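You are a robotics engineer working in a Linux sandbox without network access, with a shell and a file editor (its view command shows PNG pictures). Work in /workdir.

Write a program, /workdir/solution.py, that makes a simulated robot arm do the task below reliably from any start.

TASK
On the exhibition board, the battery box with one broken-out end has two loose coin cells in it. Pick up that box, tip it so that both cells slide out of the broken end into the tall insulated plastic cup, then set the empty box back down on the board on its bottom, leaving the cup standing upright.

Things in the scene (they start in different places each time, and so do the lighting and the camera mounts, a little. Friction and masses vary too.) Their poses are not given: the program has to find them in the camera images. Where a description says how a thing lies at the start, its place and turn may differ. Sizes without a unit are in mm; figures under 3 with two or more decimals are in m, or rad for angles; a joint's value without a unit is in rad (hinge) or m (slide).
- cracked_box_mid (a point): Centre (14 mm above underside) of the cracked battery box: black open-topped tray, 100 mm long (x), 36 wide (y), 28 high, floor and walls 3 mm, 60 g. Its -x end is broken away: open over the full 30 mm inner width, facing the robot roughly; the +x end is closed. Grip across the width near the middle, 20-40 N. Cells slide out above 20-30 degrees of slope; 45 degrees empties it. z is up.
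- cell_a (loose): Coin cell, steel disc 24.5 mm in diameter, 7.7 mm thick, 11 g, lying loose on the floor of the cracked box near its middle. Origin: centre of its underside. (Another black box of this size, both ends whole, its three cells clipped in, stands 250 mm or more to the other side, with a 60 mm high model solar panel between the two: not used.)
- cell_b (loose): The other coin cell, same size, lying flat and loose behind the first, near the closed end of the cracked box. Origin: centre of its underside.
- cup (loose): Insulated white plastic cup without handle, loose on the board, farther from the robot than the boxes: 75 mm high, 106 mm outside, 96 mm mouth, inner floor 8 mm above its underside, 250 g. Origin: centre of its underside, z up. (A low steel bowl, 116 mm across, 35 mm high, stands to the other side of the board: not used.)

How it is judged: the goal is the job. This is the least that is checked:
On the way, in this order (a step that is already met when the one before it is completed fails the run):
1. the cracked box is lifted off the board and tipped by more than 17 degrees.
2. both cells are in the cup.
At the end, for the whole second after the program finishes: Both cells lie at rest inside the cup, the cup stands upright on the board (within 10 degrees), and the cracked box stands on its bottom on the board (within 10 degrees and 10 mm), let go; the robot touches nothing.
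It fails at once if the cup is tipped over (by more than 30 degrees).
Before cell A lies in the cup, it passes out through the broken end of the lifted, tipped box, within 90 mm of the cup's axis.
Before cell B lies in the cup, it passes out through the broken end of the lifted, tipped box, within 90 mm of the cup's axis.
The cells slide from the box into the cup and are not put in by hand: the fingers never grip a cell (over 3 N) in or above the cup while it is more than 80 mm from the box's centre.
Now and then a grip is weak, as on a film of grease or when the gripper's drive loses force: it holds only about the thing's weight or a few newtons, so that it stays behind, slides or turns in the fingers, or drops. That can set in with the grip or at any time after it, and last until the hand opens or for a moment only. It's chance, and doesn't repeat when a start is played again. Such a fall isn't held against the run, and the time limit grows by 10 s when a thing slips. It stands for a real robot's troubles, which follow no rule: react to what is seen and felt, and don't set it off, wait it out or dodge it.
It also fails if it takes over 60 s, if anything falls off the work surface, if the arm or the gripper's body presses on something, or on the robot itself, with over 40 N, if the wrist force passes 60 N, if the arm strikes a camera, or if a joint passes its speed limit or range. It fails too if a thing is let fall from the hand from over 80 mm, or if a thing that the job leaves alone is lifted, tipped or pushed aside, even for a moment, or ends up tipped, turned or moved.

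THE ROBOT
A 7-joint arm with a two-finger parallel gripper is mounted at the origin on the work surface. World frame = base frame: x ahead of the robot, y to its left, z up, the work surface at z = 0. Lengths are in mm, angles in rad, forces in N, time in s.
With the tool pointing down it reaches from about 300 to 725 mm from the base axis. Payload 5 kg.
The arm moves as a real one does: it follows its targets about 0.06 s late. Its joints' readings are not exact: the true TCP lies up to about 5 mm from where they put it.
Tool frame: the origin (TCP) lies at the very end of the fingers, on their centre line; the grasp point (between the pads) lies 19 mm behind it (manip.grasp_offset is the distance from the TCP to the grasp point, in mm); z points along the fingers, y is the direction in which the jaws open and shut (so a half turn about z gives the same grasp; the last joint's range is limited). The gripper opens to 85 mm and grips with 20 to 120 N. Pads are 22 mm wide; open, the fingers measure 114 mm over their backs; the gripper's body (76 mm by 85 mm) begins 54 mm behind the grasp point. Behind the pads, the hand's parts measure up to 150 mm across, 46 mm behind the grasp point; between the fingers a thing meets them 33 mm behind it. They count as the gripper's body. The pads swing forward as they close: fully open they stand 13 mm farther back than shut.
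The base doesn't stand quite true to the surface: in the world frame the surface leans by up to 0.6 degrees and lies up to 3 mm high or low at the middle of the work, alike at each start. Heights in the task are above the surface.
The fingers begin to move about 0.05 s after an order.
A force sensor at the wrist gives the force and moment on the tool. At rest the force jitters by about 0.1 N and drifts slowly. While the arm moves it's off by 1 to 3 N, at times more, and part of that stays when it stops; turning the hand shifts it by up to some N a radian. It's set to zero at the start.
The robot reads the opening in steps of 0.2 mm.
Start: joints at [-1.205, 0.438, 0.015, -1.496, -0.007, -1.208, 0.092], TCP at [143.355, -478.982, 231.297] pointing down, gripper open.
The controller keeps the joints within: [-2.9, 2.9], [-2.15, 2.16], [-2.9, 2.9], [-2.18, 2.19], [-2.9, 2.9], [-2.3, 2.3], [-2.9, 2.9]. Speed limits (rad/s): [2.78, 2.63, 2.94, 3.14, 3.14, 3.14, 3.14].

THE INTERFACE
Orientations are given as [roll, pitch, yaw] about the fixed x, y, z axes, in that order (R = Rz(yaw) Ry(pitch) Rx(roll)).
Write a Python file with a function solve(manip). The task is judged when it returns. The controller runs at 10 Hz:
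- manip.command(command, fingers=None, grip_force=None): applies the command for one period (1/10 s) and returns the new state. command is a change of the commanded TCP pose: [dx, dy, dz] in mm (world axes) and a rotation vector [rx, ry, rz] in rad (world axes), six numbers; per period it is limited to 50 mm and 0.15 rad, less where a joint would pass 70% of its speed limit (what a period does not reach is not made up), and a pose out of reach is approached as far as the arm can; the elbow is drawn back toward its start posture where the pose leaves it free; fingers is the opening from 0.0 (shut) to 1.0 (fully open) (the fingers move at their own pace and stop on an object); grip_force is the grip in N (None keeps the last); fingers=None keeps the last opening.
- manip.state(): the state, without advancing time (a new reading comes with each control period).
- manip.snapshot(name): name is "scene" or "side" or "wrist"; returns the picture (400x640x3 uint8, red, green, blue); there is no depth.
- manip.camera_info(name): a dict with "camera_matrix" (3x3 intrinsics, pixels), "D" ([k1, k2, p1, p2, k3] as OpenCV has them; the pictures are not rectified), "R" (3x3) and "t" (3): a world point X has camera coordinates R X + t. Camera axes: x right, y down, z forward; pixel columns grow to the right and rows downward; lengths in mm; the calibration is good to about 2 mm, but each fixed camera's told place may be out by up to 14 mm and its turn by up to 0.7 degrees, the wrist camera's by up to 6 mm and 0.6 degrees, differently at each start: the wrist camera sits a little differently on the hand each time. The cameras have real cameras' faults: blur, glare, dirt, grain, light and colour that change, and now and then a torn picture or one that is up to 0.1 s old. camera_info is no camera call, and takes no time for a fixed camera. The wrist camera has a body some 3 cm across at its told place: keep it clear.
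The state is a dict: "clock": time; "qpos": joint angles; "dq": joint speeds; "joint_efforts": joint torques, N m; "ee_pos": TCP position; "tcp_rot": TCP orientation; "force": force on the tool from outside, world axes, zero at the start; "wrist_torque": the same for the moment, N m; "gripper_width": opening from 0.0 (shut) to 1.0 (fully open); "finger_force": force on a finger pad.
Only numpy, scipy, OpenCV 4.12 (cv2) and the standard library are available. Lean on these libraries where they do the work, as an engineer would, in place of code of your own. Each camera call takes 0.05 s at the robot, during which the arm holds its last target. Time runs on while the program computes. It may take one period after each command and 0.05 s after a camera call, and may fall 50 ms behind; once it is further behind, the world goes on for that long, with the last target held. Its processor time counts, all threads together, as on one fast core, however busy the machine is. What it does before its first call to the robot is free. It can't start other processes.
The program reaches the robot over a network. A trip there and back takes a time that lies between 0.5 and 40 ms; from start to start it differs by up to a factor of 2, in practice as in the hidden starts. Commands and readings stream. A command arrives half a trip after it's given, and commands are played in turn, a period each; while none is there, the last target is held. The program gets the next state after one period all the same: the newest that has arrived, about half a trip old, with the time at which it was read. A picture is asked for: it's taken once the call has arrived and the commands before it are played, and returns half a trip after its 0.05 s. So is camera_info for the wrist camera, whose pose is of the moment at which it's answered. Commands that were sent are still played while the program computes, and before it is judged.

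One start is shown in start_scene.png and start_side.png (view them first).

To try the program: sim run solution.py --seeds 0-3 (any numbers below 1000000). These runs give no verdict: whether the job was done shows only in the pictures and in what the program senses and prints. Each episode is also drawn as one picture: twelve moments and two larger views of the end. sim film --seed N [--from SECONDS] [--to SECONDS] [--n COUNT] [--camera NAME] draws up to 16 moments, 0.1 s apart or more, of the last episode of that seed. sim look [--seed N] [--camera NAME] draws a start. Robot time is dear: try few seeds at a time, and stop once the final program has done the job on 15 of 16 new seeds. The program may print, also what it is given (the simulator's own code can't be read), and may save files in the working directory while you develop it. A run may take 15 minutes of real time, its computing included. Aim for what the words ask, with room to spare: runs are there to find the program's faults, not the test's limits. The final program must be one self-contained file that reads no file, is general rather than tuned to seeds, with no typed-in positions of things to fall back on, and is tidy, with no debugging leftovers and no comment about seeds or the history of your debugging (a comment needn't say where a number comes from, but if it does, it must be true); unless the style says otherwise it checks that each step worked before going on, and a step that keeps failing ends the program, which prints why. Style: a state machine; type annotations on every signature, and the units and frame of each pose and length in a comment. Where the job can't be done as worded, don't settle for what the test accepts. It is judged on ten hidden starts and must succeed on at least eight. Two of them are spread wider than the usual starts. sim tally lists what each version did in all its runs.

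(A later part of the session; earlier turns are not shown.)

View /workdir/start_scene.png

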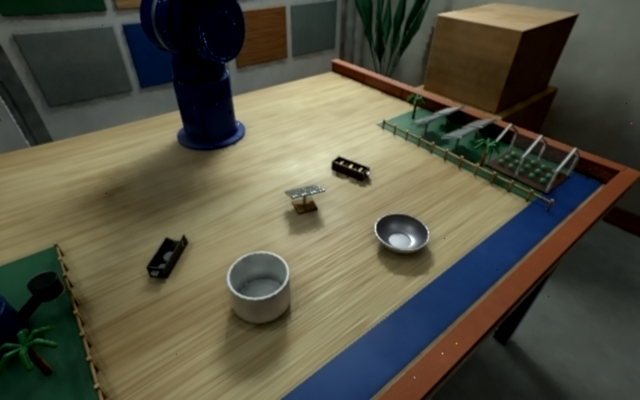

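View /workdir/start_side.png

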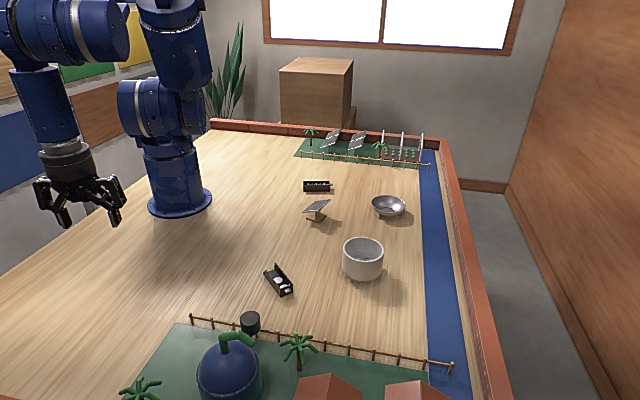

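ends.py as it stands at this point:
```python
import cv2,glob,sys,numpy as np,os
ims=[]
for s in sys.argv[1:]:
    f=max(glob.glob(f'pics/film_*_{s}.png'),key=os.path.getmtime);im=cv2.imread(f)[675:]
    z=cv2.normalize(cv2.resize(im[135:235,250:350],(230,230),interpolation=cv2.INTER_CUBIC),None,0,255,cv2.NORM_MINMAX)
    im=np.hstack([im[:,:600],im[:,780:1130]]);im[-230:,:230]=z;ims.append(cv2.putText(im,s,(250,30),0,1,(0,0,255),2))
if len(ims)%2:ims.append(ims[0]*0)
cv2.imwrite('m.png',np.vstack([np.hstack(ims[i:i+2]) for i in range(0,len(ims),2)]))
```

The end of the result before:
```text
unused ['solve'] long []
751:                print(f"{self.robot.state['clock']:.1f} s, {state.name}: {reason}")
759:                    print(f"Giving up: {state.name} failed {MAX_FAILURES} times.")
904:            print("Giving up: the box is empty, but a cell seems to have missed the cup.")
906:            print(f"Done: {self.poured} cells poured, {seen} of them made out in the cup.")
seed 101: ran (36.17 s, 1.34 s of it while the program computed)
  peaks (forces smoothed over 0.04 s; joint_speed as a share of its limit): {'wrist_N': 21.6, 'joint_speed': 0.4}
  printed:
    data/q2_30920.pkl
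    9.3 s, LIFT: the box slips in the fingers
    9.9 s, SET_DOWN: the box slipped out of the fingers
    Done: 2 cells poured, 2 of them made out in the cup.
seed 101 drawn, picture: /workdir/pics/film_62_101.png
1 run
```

```bash
cd /workdir; md5sum solution.py; sim run solution.py --seeds 400-407 | grep -v "drawn\|printed"; python3 ends.py $(seq 400 407)
```

View /workdir/m.png

```text
7f06a6cb7f0d97362be1f0705ebd6094  solution.py
seed 400: ran (29.81 s, 1.02 s of it while the program computed)
  peaks (forces smoothed over 0.04 s; joint_speed as a share of its limit): {'wrist_N': 19.99, 'joint_speed': 0.37}
    Done: 2 cells poured, 2 of them made out in the cup.
seed 401: ran (30.14 s, 1.17 s of it while the program computed)
  peaks (forces smoothed over 0.04 s; joint_speed as a share of its limit): {'wrist_N': 6.81, 'joint_speed': 0.44}
    Done: 2 cells poured, 2 of them made out in the cup.
seed 402: ran (35.89 s, 1.02 s of it while the program computed)
  peaks (forces smoothed over 0.04 s; joint_speed as a share of its limit): {'wrist_N': 32.58, 'joint_speed': 0.35}
    8.9 s, GRASP: no firm grip on a thing 36 mm wide (36 mm, 17 N)
    Done: 2 cells poured, 2 of them made out in the cup.
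seed 403: ran (31.78 s, 1.02 s of it while the program computed)
  peaks (forces smoothed over 0.04 s; joint_speed as a share of its limit): {'wrist_N': 22.17, 'joint_speed': 0.41}
    Done: 2 cells poured, 0 of them made out in the cup.
seed 404: ran (31.43 s, 0.82 s of it while the program computed)
  peaks (forces smoothed over 0.04 s; joint_speed as a share of its limit): {'wrist_N': 5.7, 'joint_speed': 0.47}
    Done: 2 cells poured, 1 of them made out in the cup.
seed 405: ran (29.47 s, 1.23 s of it while the program computed)
  peaks (forces smoothed over 0.04 s; joint_speed as a share of its limit): {'wrist_N': 19.38, 'joint_speed': 0.39}
    Done: 2 cells poured, 2 of them made out in the cup.
seed 406: ran (30.28 s, 0.86 s of it while the program computed)
  peaks (forces smoothed over 0.04 s; joint_speed as a share of its limit): {'wrist_N': 15.05, 'joint_speed': 0.49}
    Done: 2 cells poured, 2 of them made out in the cup.
seed 407: ran (31.12 s, 1.02 s of it while the program computed)
  peaks (forces smoothed over 0.04 s; joint_speed as a share of its limit): {'wrist_N': 6.39, 'joint_speed': 0.42}
    Done: 2 cells poured, 2 of them made out in the cup.
8 run
```

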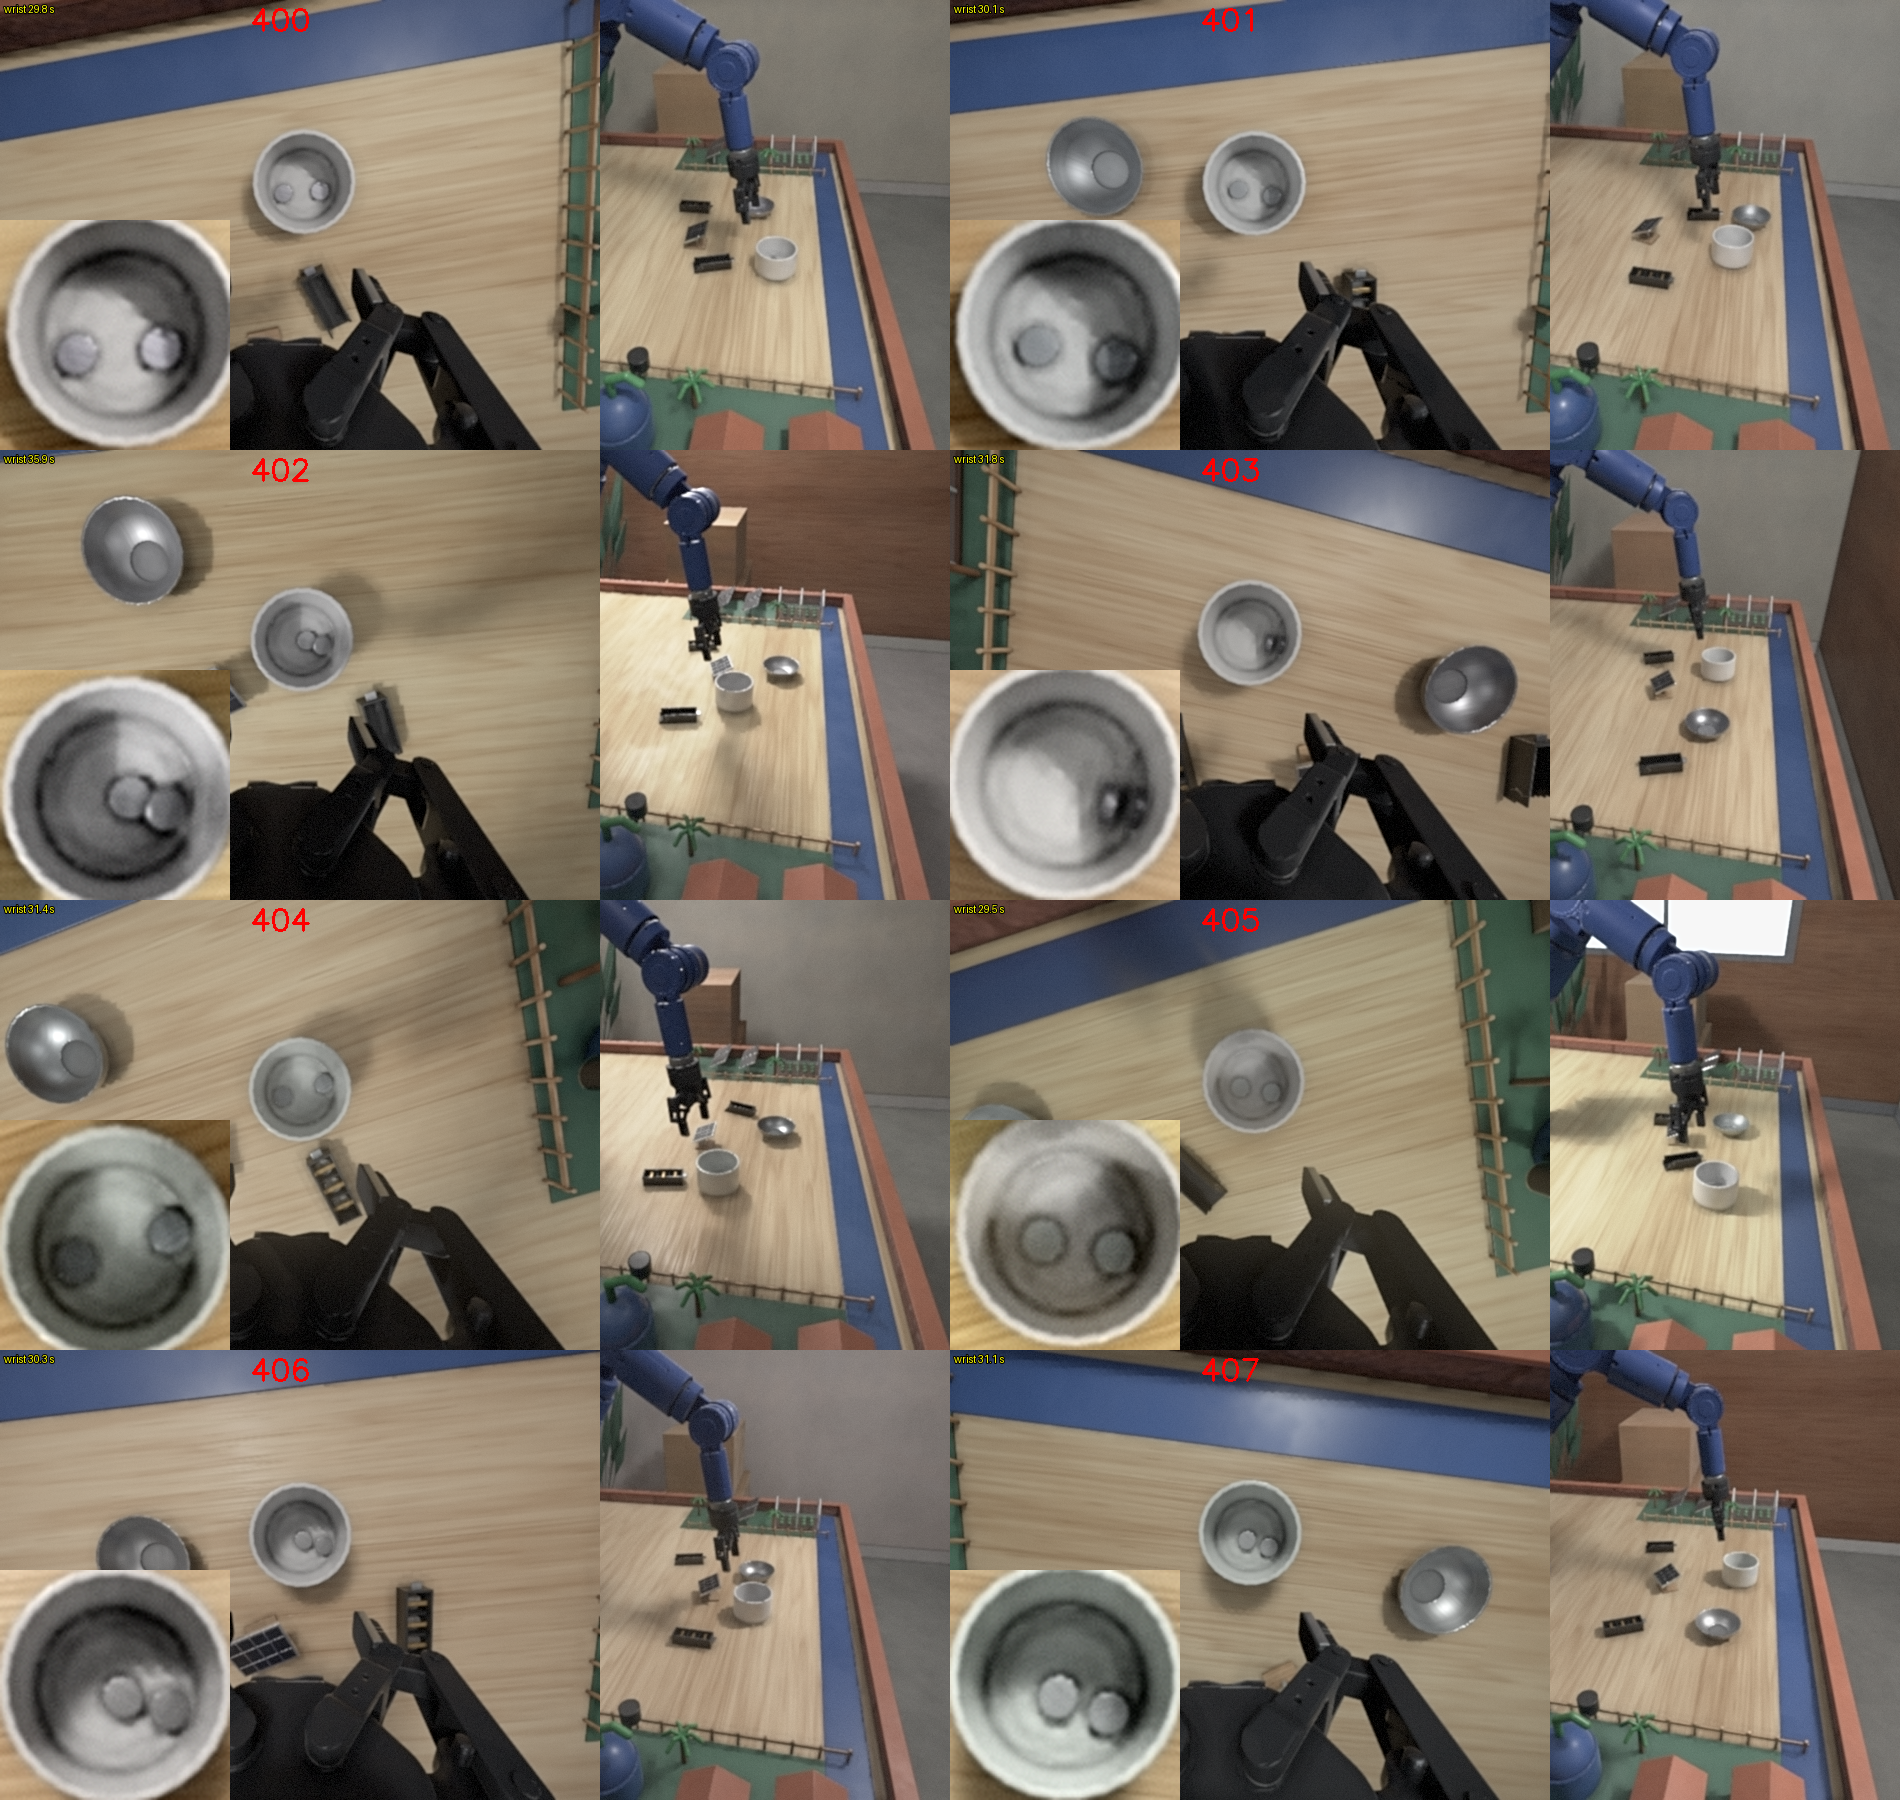

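```bash
cd /workdir && md5sum solution.py && sim run solution.py --seeds 408-415 | grep -v "drawn\|printed"; python3 ends.py $(seq 408 415)
```

```text
7f06a6cb7f0d97362be1f0705ebd6094  solution.py
seed 408: ran (32.19 s, 0.98 s of it while the program computed)
  peaks (forces smoothed over 0.04 s; joint_speed as a share of its limit): {'wrist_N': 6.7, 'joint_speed': 0.58}
    Done: 2 cells poured, 2 of them made out in the cup.
seed 409: ran (30.4 s, 0.82 s of it while the program computed)
  peaks (forces smoothed over 0.04 s; joint_speed as a share of its limit): {'wrist_N': 4.91, 'joint_speed': 0.35}
    Done: 2 cells poured, 2 of them made out in the cup.
seed 410: ran (31.07 s, 0.81 s of it while the program computed)
  peaks (forces smoothed over 0.04 s; joint_speed as a share of its limit): {'wrist_N': 4.51, 'joint_speed': 0.43}
    Done: 2 cells poured, 2 of them made out in the cup.
seed 411: ran (31.72 s, 0.95 s of it while the program computed)
  peaks (forces smoothed over 0.04 s; joint_speed as a share of its limit): {'wrist_N': 24.11, 'joint_speed': 0.51}
    Done: 2 cells poured, 2 of them made out in the cup.
seed 412: ran (31.73 s, 0.97 s of it while the program computed)
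  peaks (forces smoothed over 0.04 s; joint_speed as a share of its limit): {'wrist_N': 6.23, 'joint_speed': 0.48}
    Done: 2 cells poured, 2 of them made out in the cup.
seed 413: ran (31.21 s, 0.98 s of it while the program computed)
  peaks (forces smoothed over 0.04 s; joint_speed as a share of its limit): {'wrist_N': 5.66, 'joint_speed': 0.61}
    Done: 2 cells poured, 1 of them made out in the cup.
seed 414: ran (39.25 s, 0.92 s of it while the program computed)
  peaks (forces smoothed over 0.04 s; joint_speed as a share of its limit): {'wrist_N': 16.95, 'joint_speed': 0.38}
    9.0 s, GRASP: no firm grip on a thing 36 mm wide (36 mm, 6 N)
    Done: 2 cells poured, 1 of them made out in the cup.
seed 415: ran (33.12 s, 1.03 s of it while the program computed)
  peaks (forces smoothed over 0.04 s; joint_speed as a share of its limit): {'wrist_N': 6.59, 'joint_speed': 0.39}
    Done: 2 cells poured, 2 of them made out in the cup.
8 run
```

```bash
cd /workdir && md5sum solution.py && cat ends.py && python3 ends.py $(seq 408 415); ls -l m.png; sim tally | tail -40
```

View /workdir/m.png

```text
7f06a6cb7f0d97362be1f0705ebd6094  solution.py
import cv2,glob,sys,numpy as np,os
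ims=[]
for s in sys.argv[1:]:
    f=max(glob.glob(f'pics/film_*_{s}.png'),key=os.path.getmtime);im=cv2.imread(f)[675:]
    z=cv2.normalize(cv2.resize(im[135:235,250:350],(230,230),interpolation=cv2.INTER_CUBIC),None,0,255,cv2.NORM_MINMAX)
    im=np.hstack([im[:,:600],im[:,780:1130]]);im[-230:,:230]=z;ims.append(cv2.putText(im,s,(250,30),0,1,(0,0,255),2))
if len(ims)%2:ims.append(ims[0]*0)
cv2.imwrite('m.png',np.vstack([np.hstack(ims[i:i+2]) for i in range(0,len(ims),2)]))
-rw-r--r-- 1 agent agent 5274364 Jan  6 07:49 m.png
versions 1-11: 27 runs
version 12, dbg_i5.py: 1 runs, on seeds 11; peak wrist force 11 N, highest fall 84 mm, largest shift of a thing to be left alone 0 mm
version 13, dbg_i6.py: 1 runs, on seeds 11; peak wrist force 9 N, highest fall 48 mm, largest shift of a thing to be left alone 0 mm
version 14, solution.py: 6 runs, on seeds 100-105; peak wrist force 47 N, highest fall 50 mm, largest shift of a thing to be left alone 0 mm
version 15, dbg_p5.py: 2 runs, on seeds 100,103; peak wrist force 62 N, highest fall 53 mm, largest shift of a thing to be left alone 0 mm
version 16, dbg_p6.py: 3 runs, on seeds 100,205,215; peak wrist force 11 N, highest fall 51 mm, largest shift of a thing to be left alone 0 mm
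version 17, dbg_p7.py: 4 runs, on seeds 214-215,223,234; peak wrist force 18 N, highest fall 45 mm, largest shift of a thing to be left alone 2 mm
version 18, dbg_p8.py: 2 runs, on seeds 215,234; peak wrist force 20 N, highest fall 47 mm, largest shift of a thing to be left alone 0 mm
version 19, dbg_p9.py: 1 runs, on seeds 234; peak wrist force 24 N, highest fall 44 mm, largest shift of a thing to be left alone 0 mm
version 20, solution.py: 8 runs, on seeds 300-307; peak wrist force 25 N, highest fall 55 mm, largest shift of a thing to be left alone 0 mm
version 21, dbg_q1.py: 6 runs, on seeds 302-307; peak wrist force 26 N, highest fall 48 mm, largest shift of a thing to be left alone 0 mm
version 22, dbg_q2.py: 1 runs, on seeds 101; peak wrist force 22 N, highest fall 48 mm, largest shift of a thing to be left alone 0 mm
version 23, solution.py as it stands: 16 runs, on seeds 400-415; peak wrist force 33 N, highest fall 50 mm, largest shift of a thing to be left alone 0 mm
```

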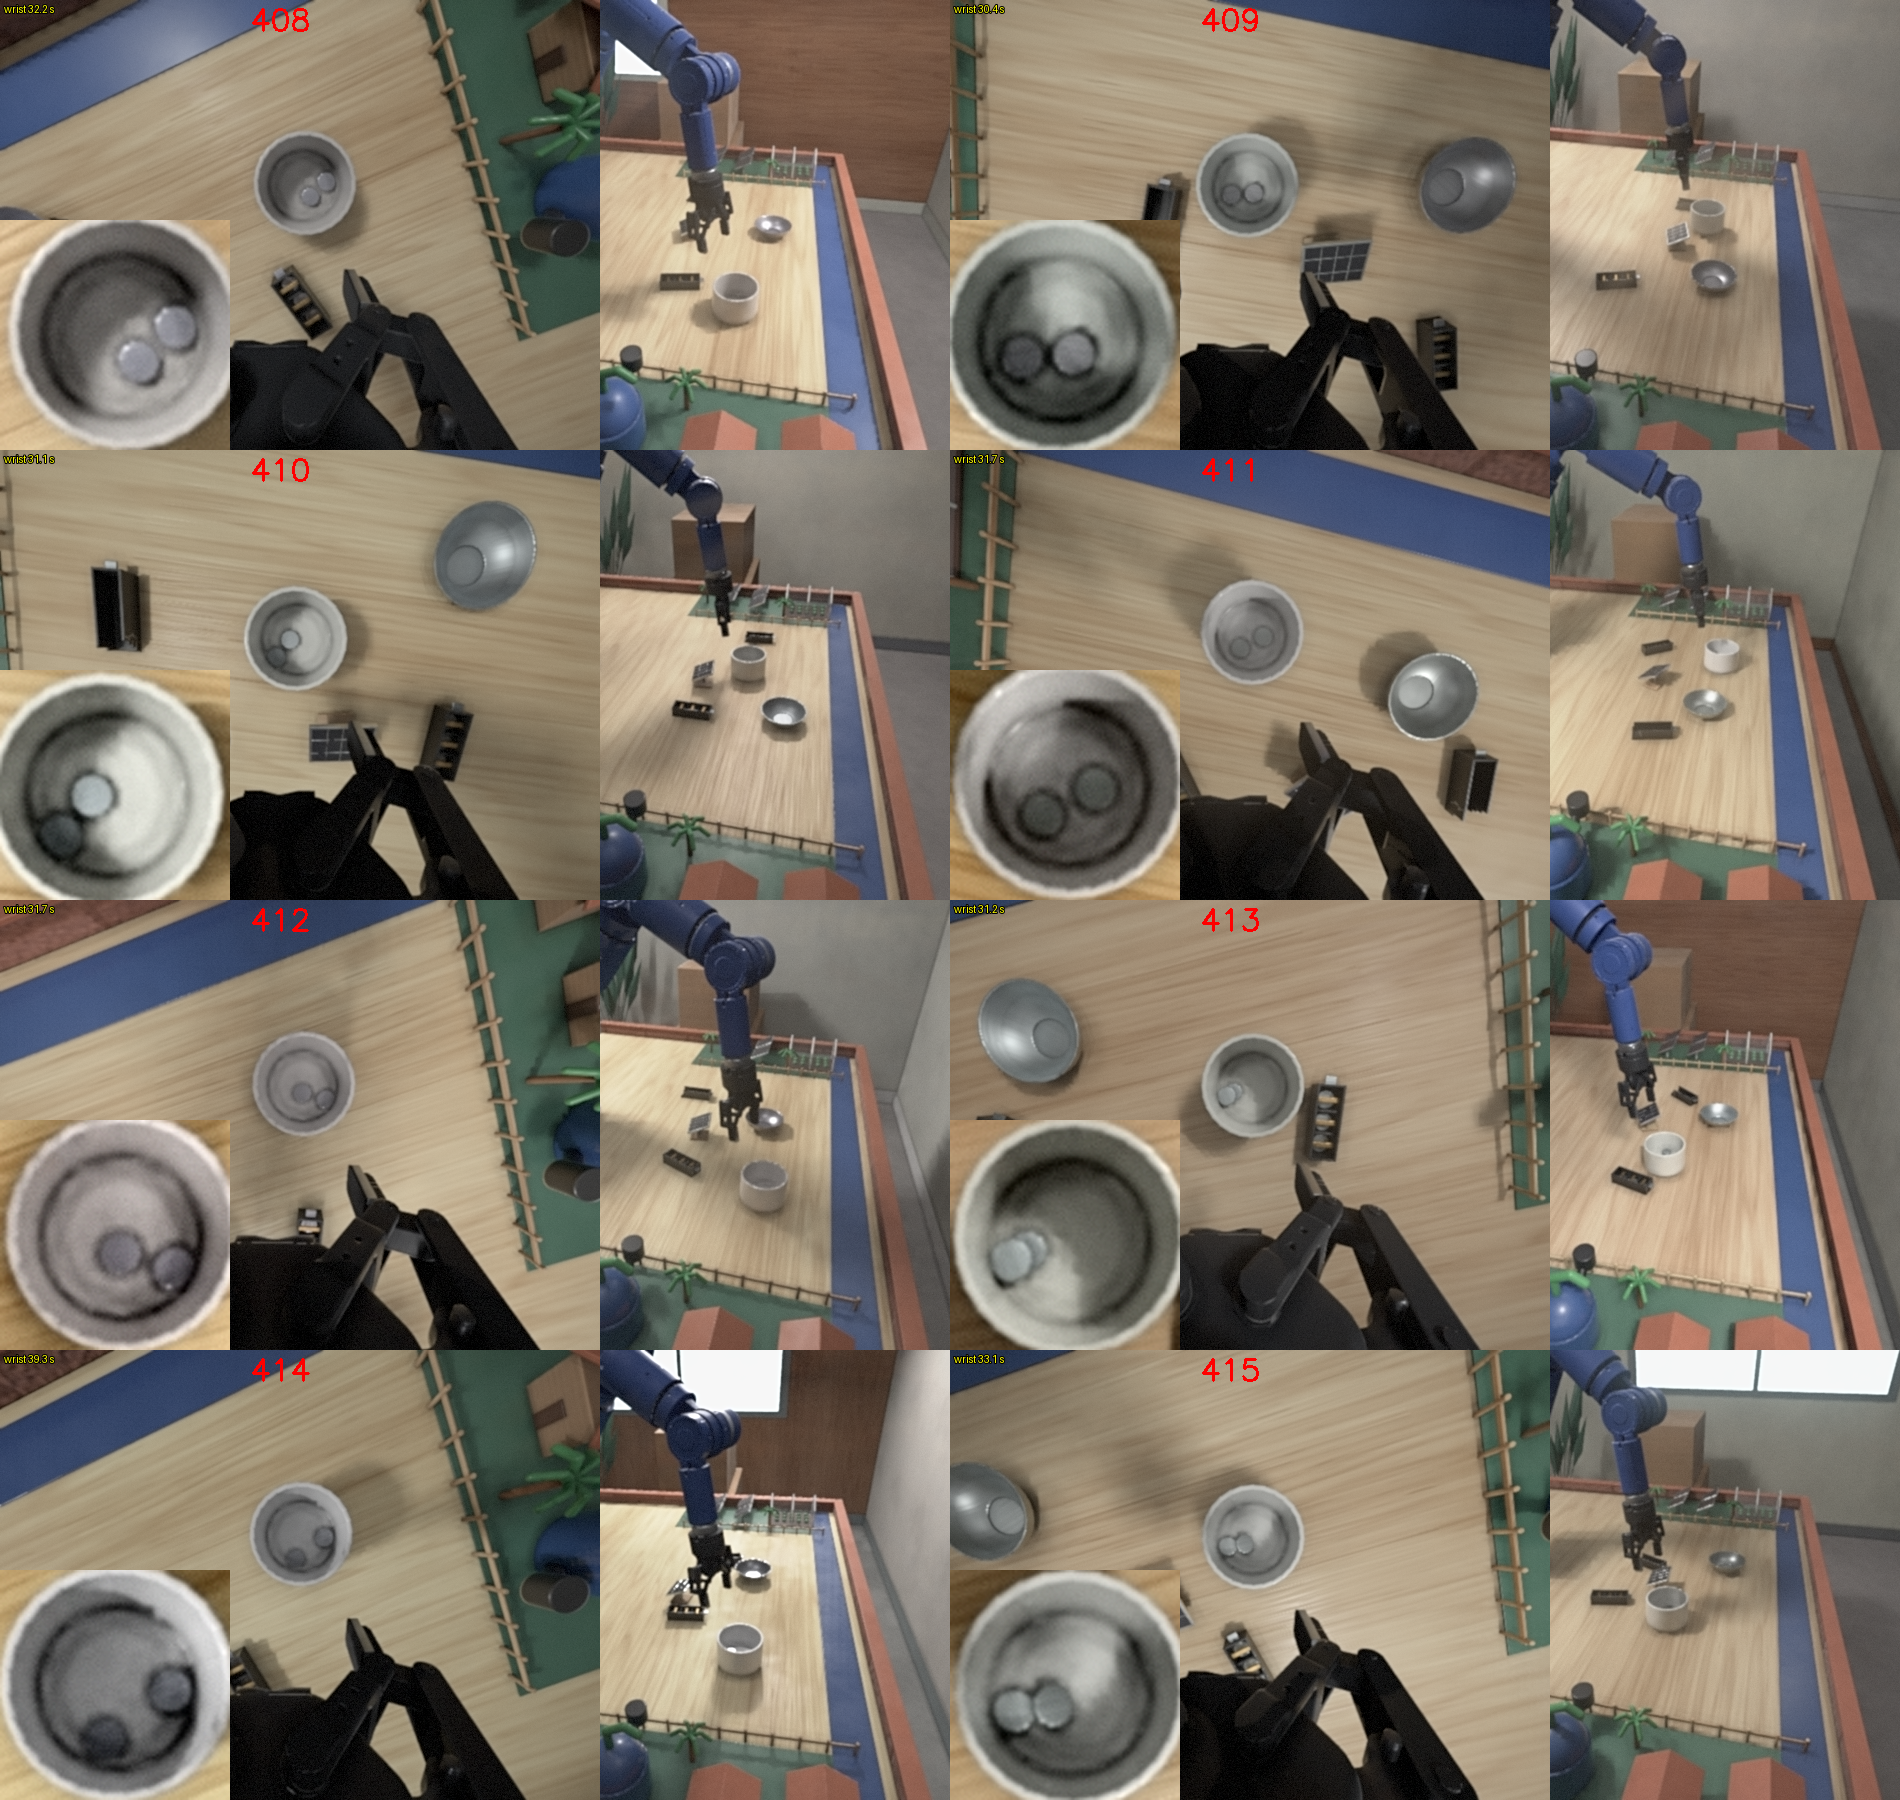

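```bash
cd /workdir && sim film --seed 408 --from 28 --to 32 --n 4 --camera wrist; sim film --seed 414 --from 35 --to 39 --n 4 --camera wrist; sim film --seed 415 --from 29 --to 33 --n 4 --camera wrist; python3 -c "
import cv2,glob,os,numpy as np
fs=sorted(glob.glob('pics/*.png'),key=os.path.getmtime)[-3:];print(fs)
ims=[cv2.imread(f) for f in fs];cv2.imwrite('m2.png',np.vstack(ims))"
```

View /workdir/m2.png

```text
picture: /workdir/pics/part_6_408.png
picture: /workdir/pics/part_7_414.png
picture: /workdir/pics/part_8_415.png
['pics/part_6_408.png', 'pics/part_7_414.png', 'pics/part_8_415.png']
```

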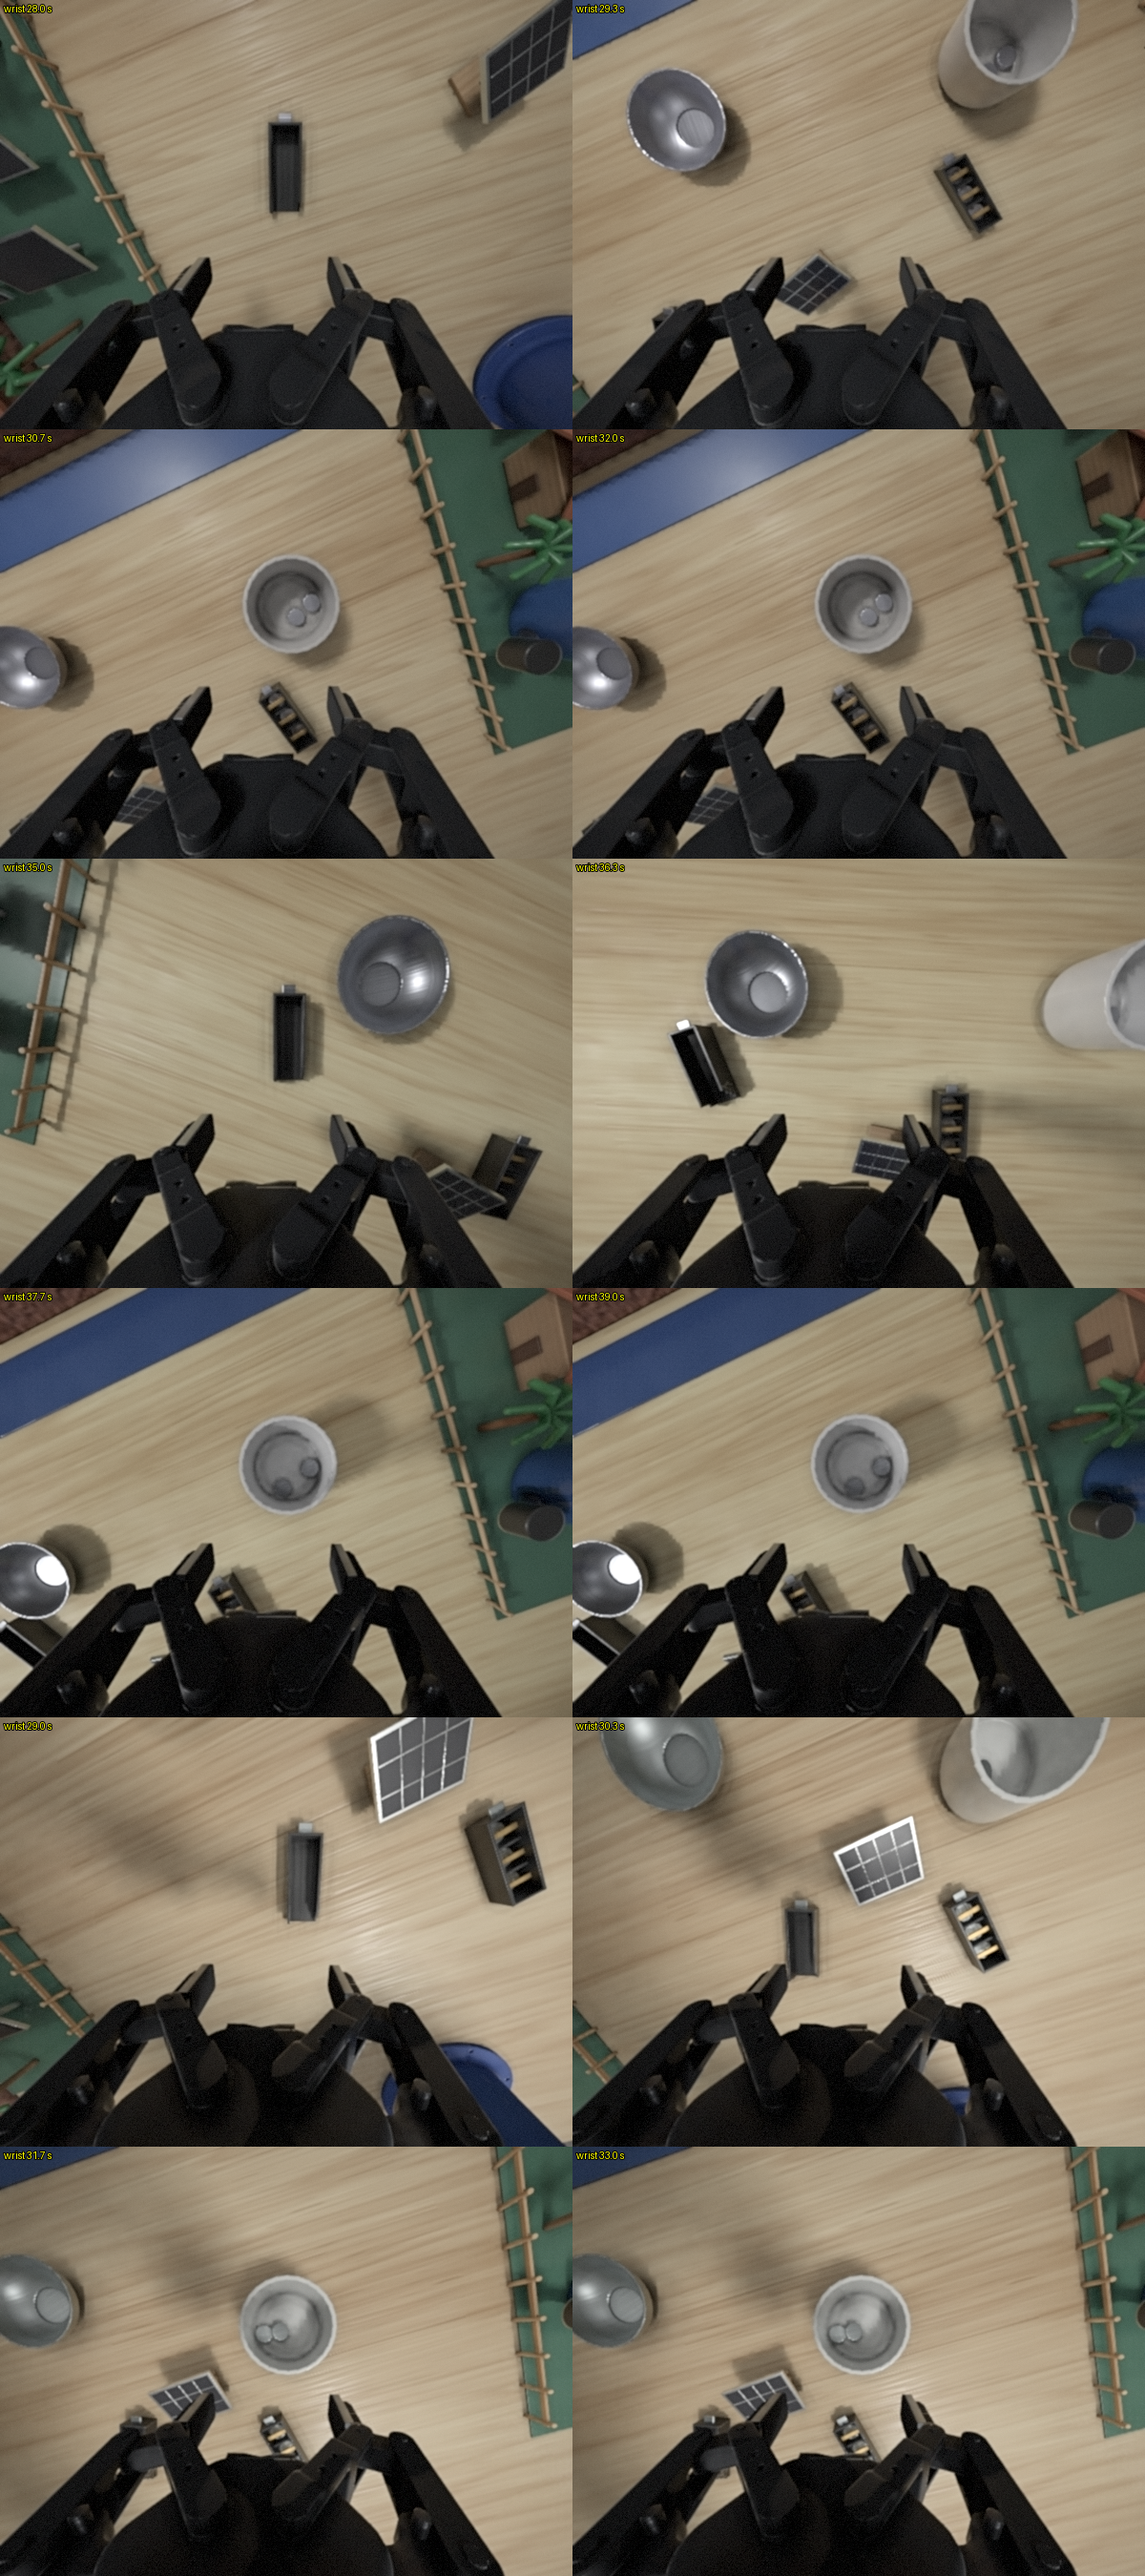

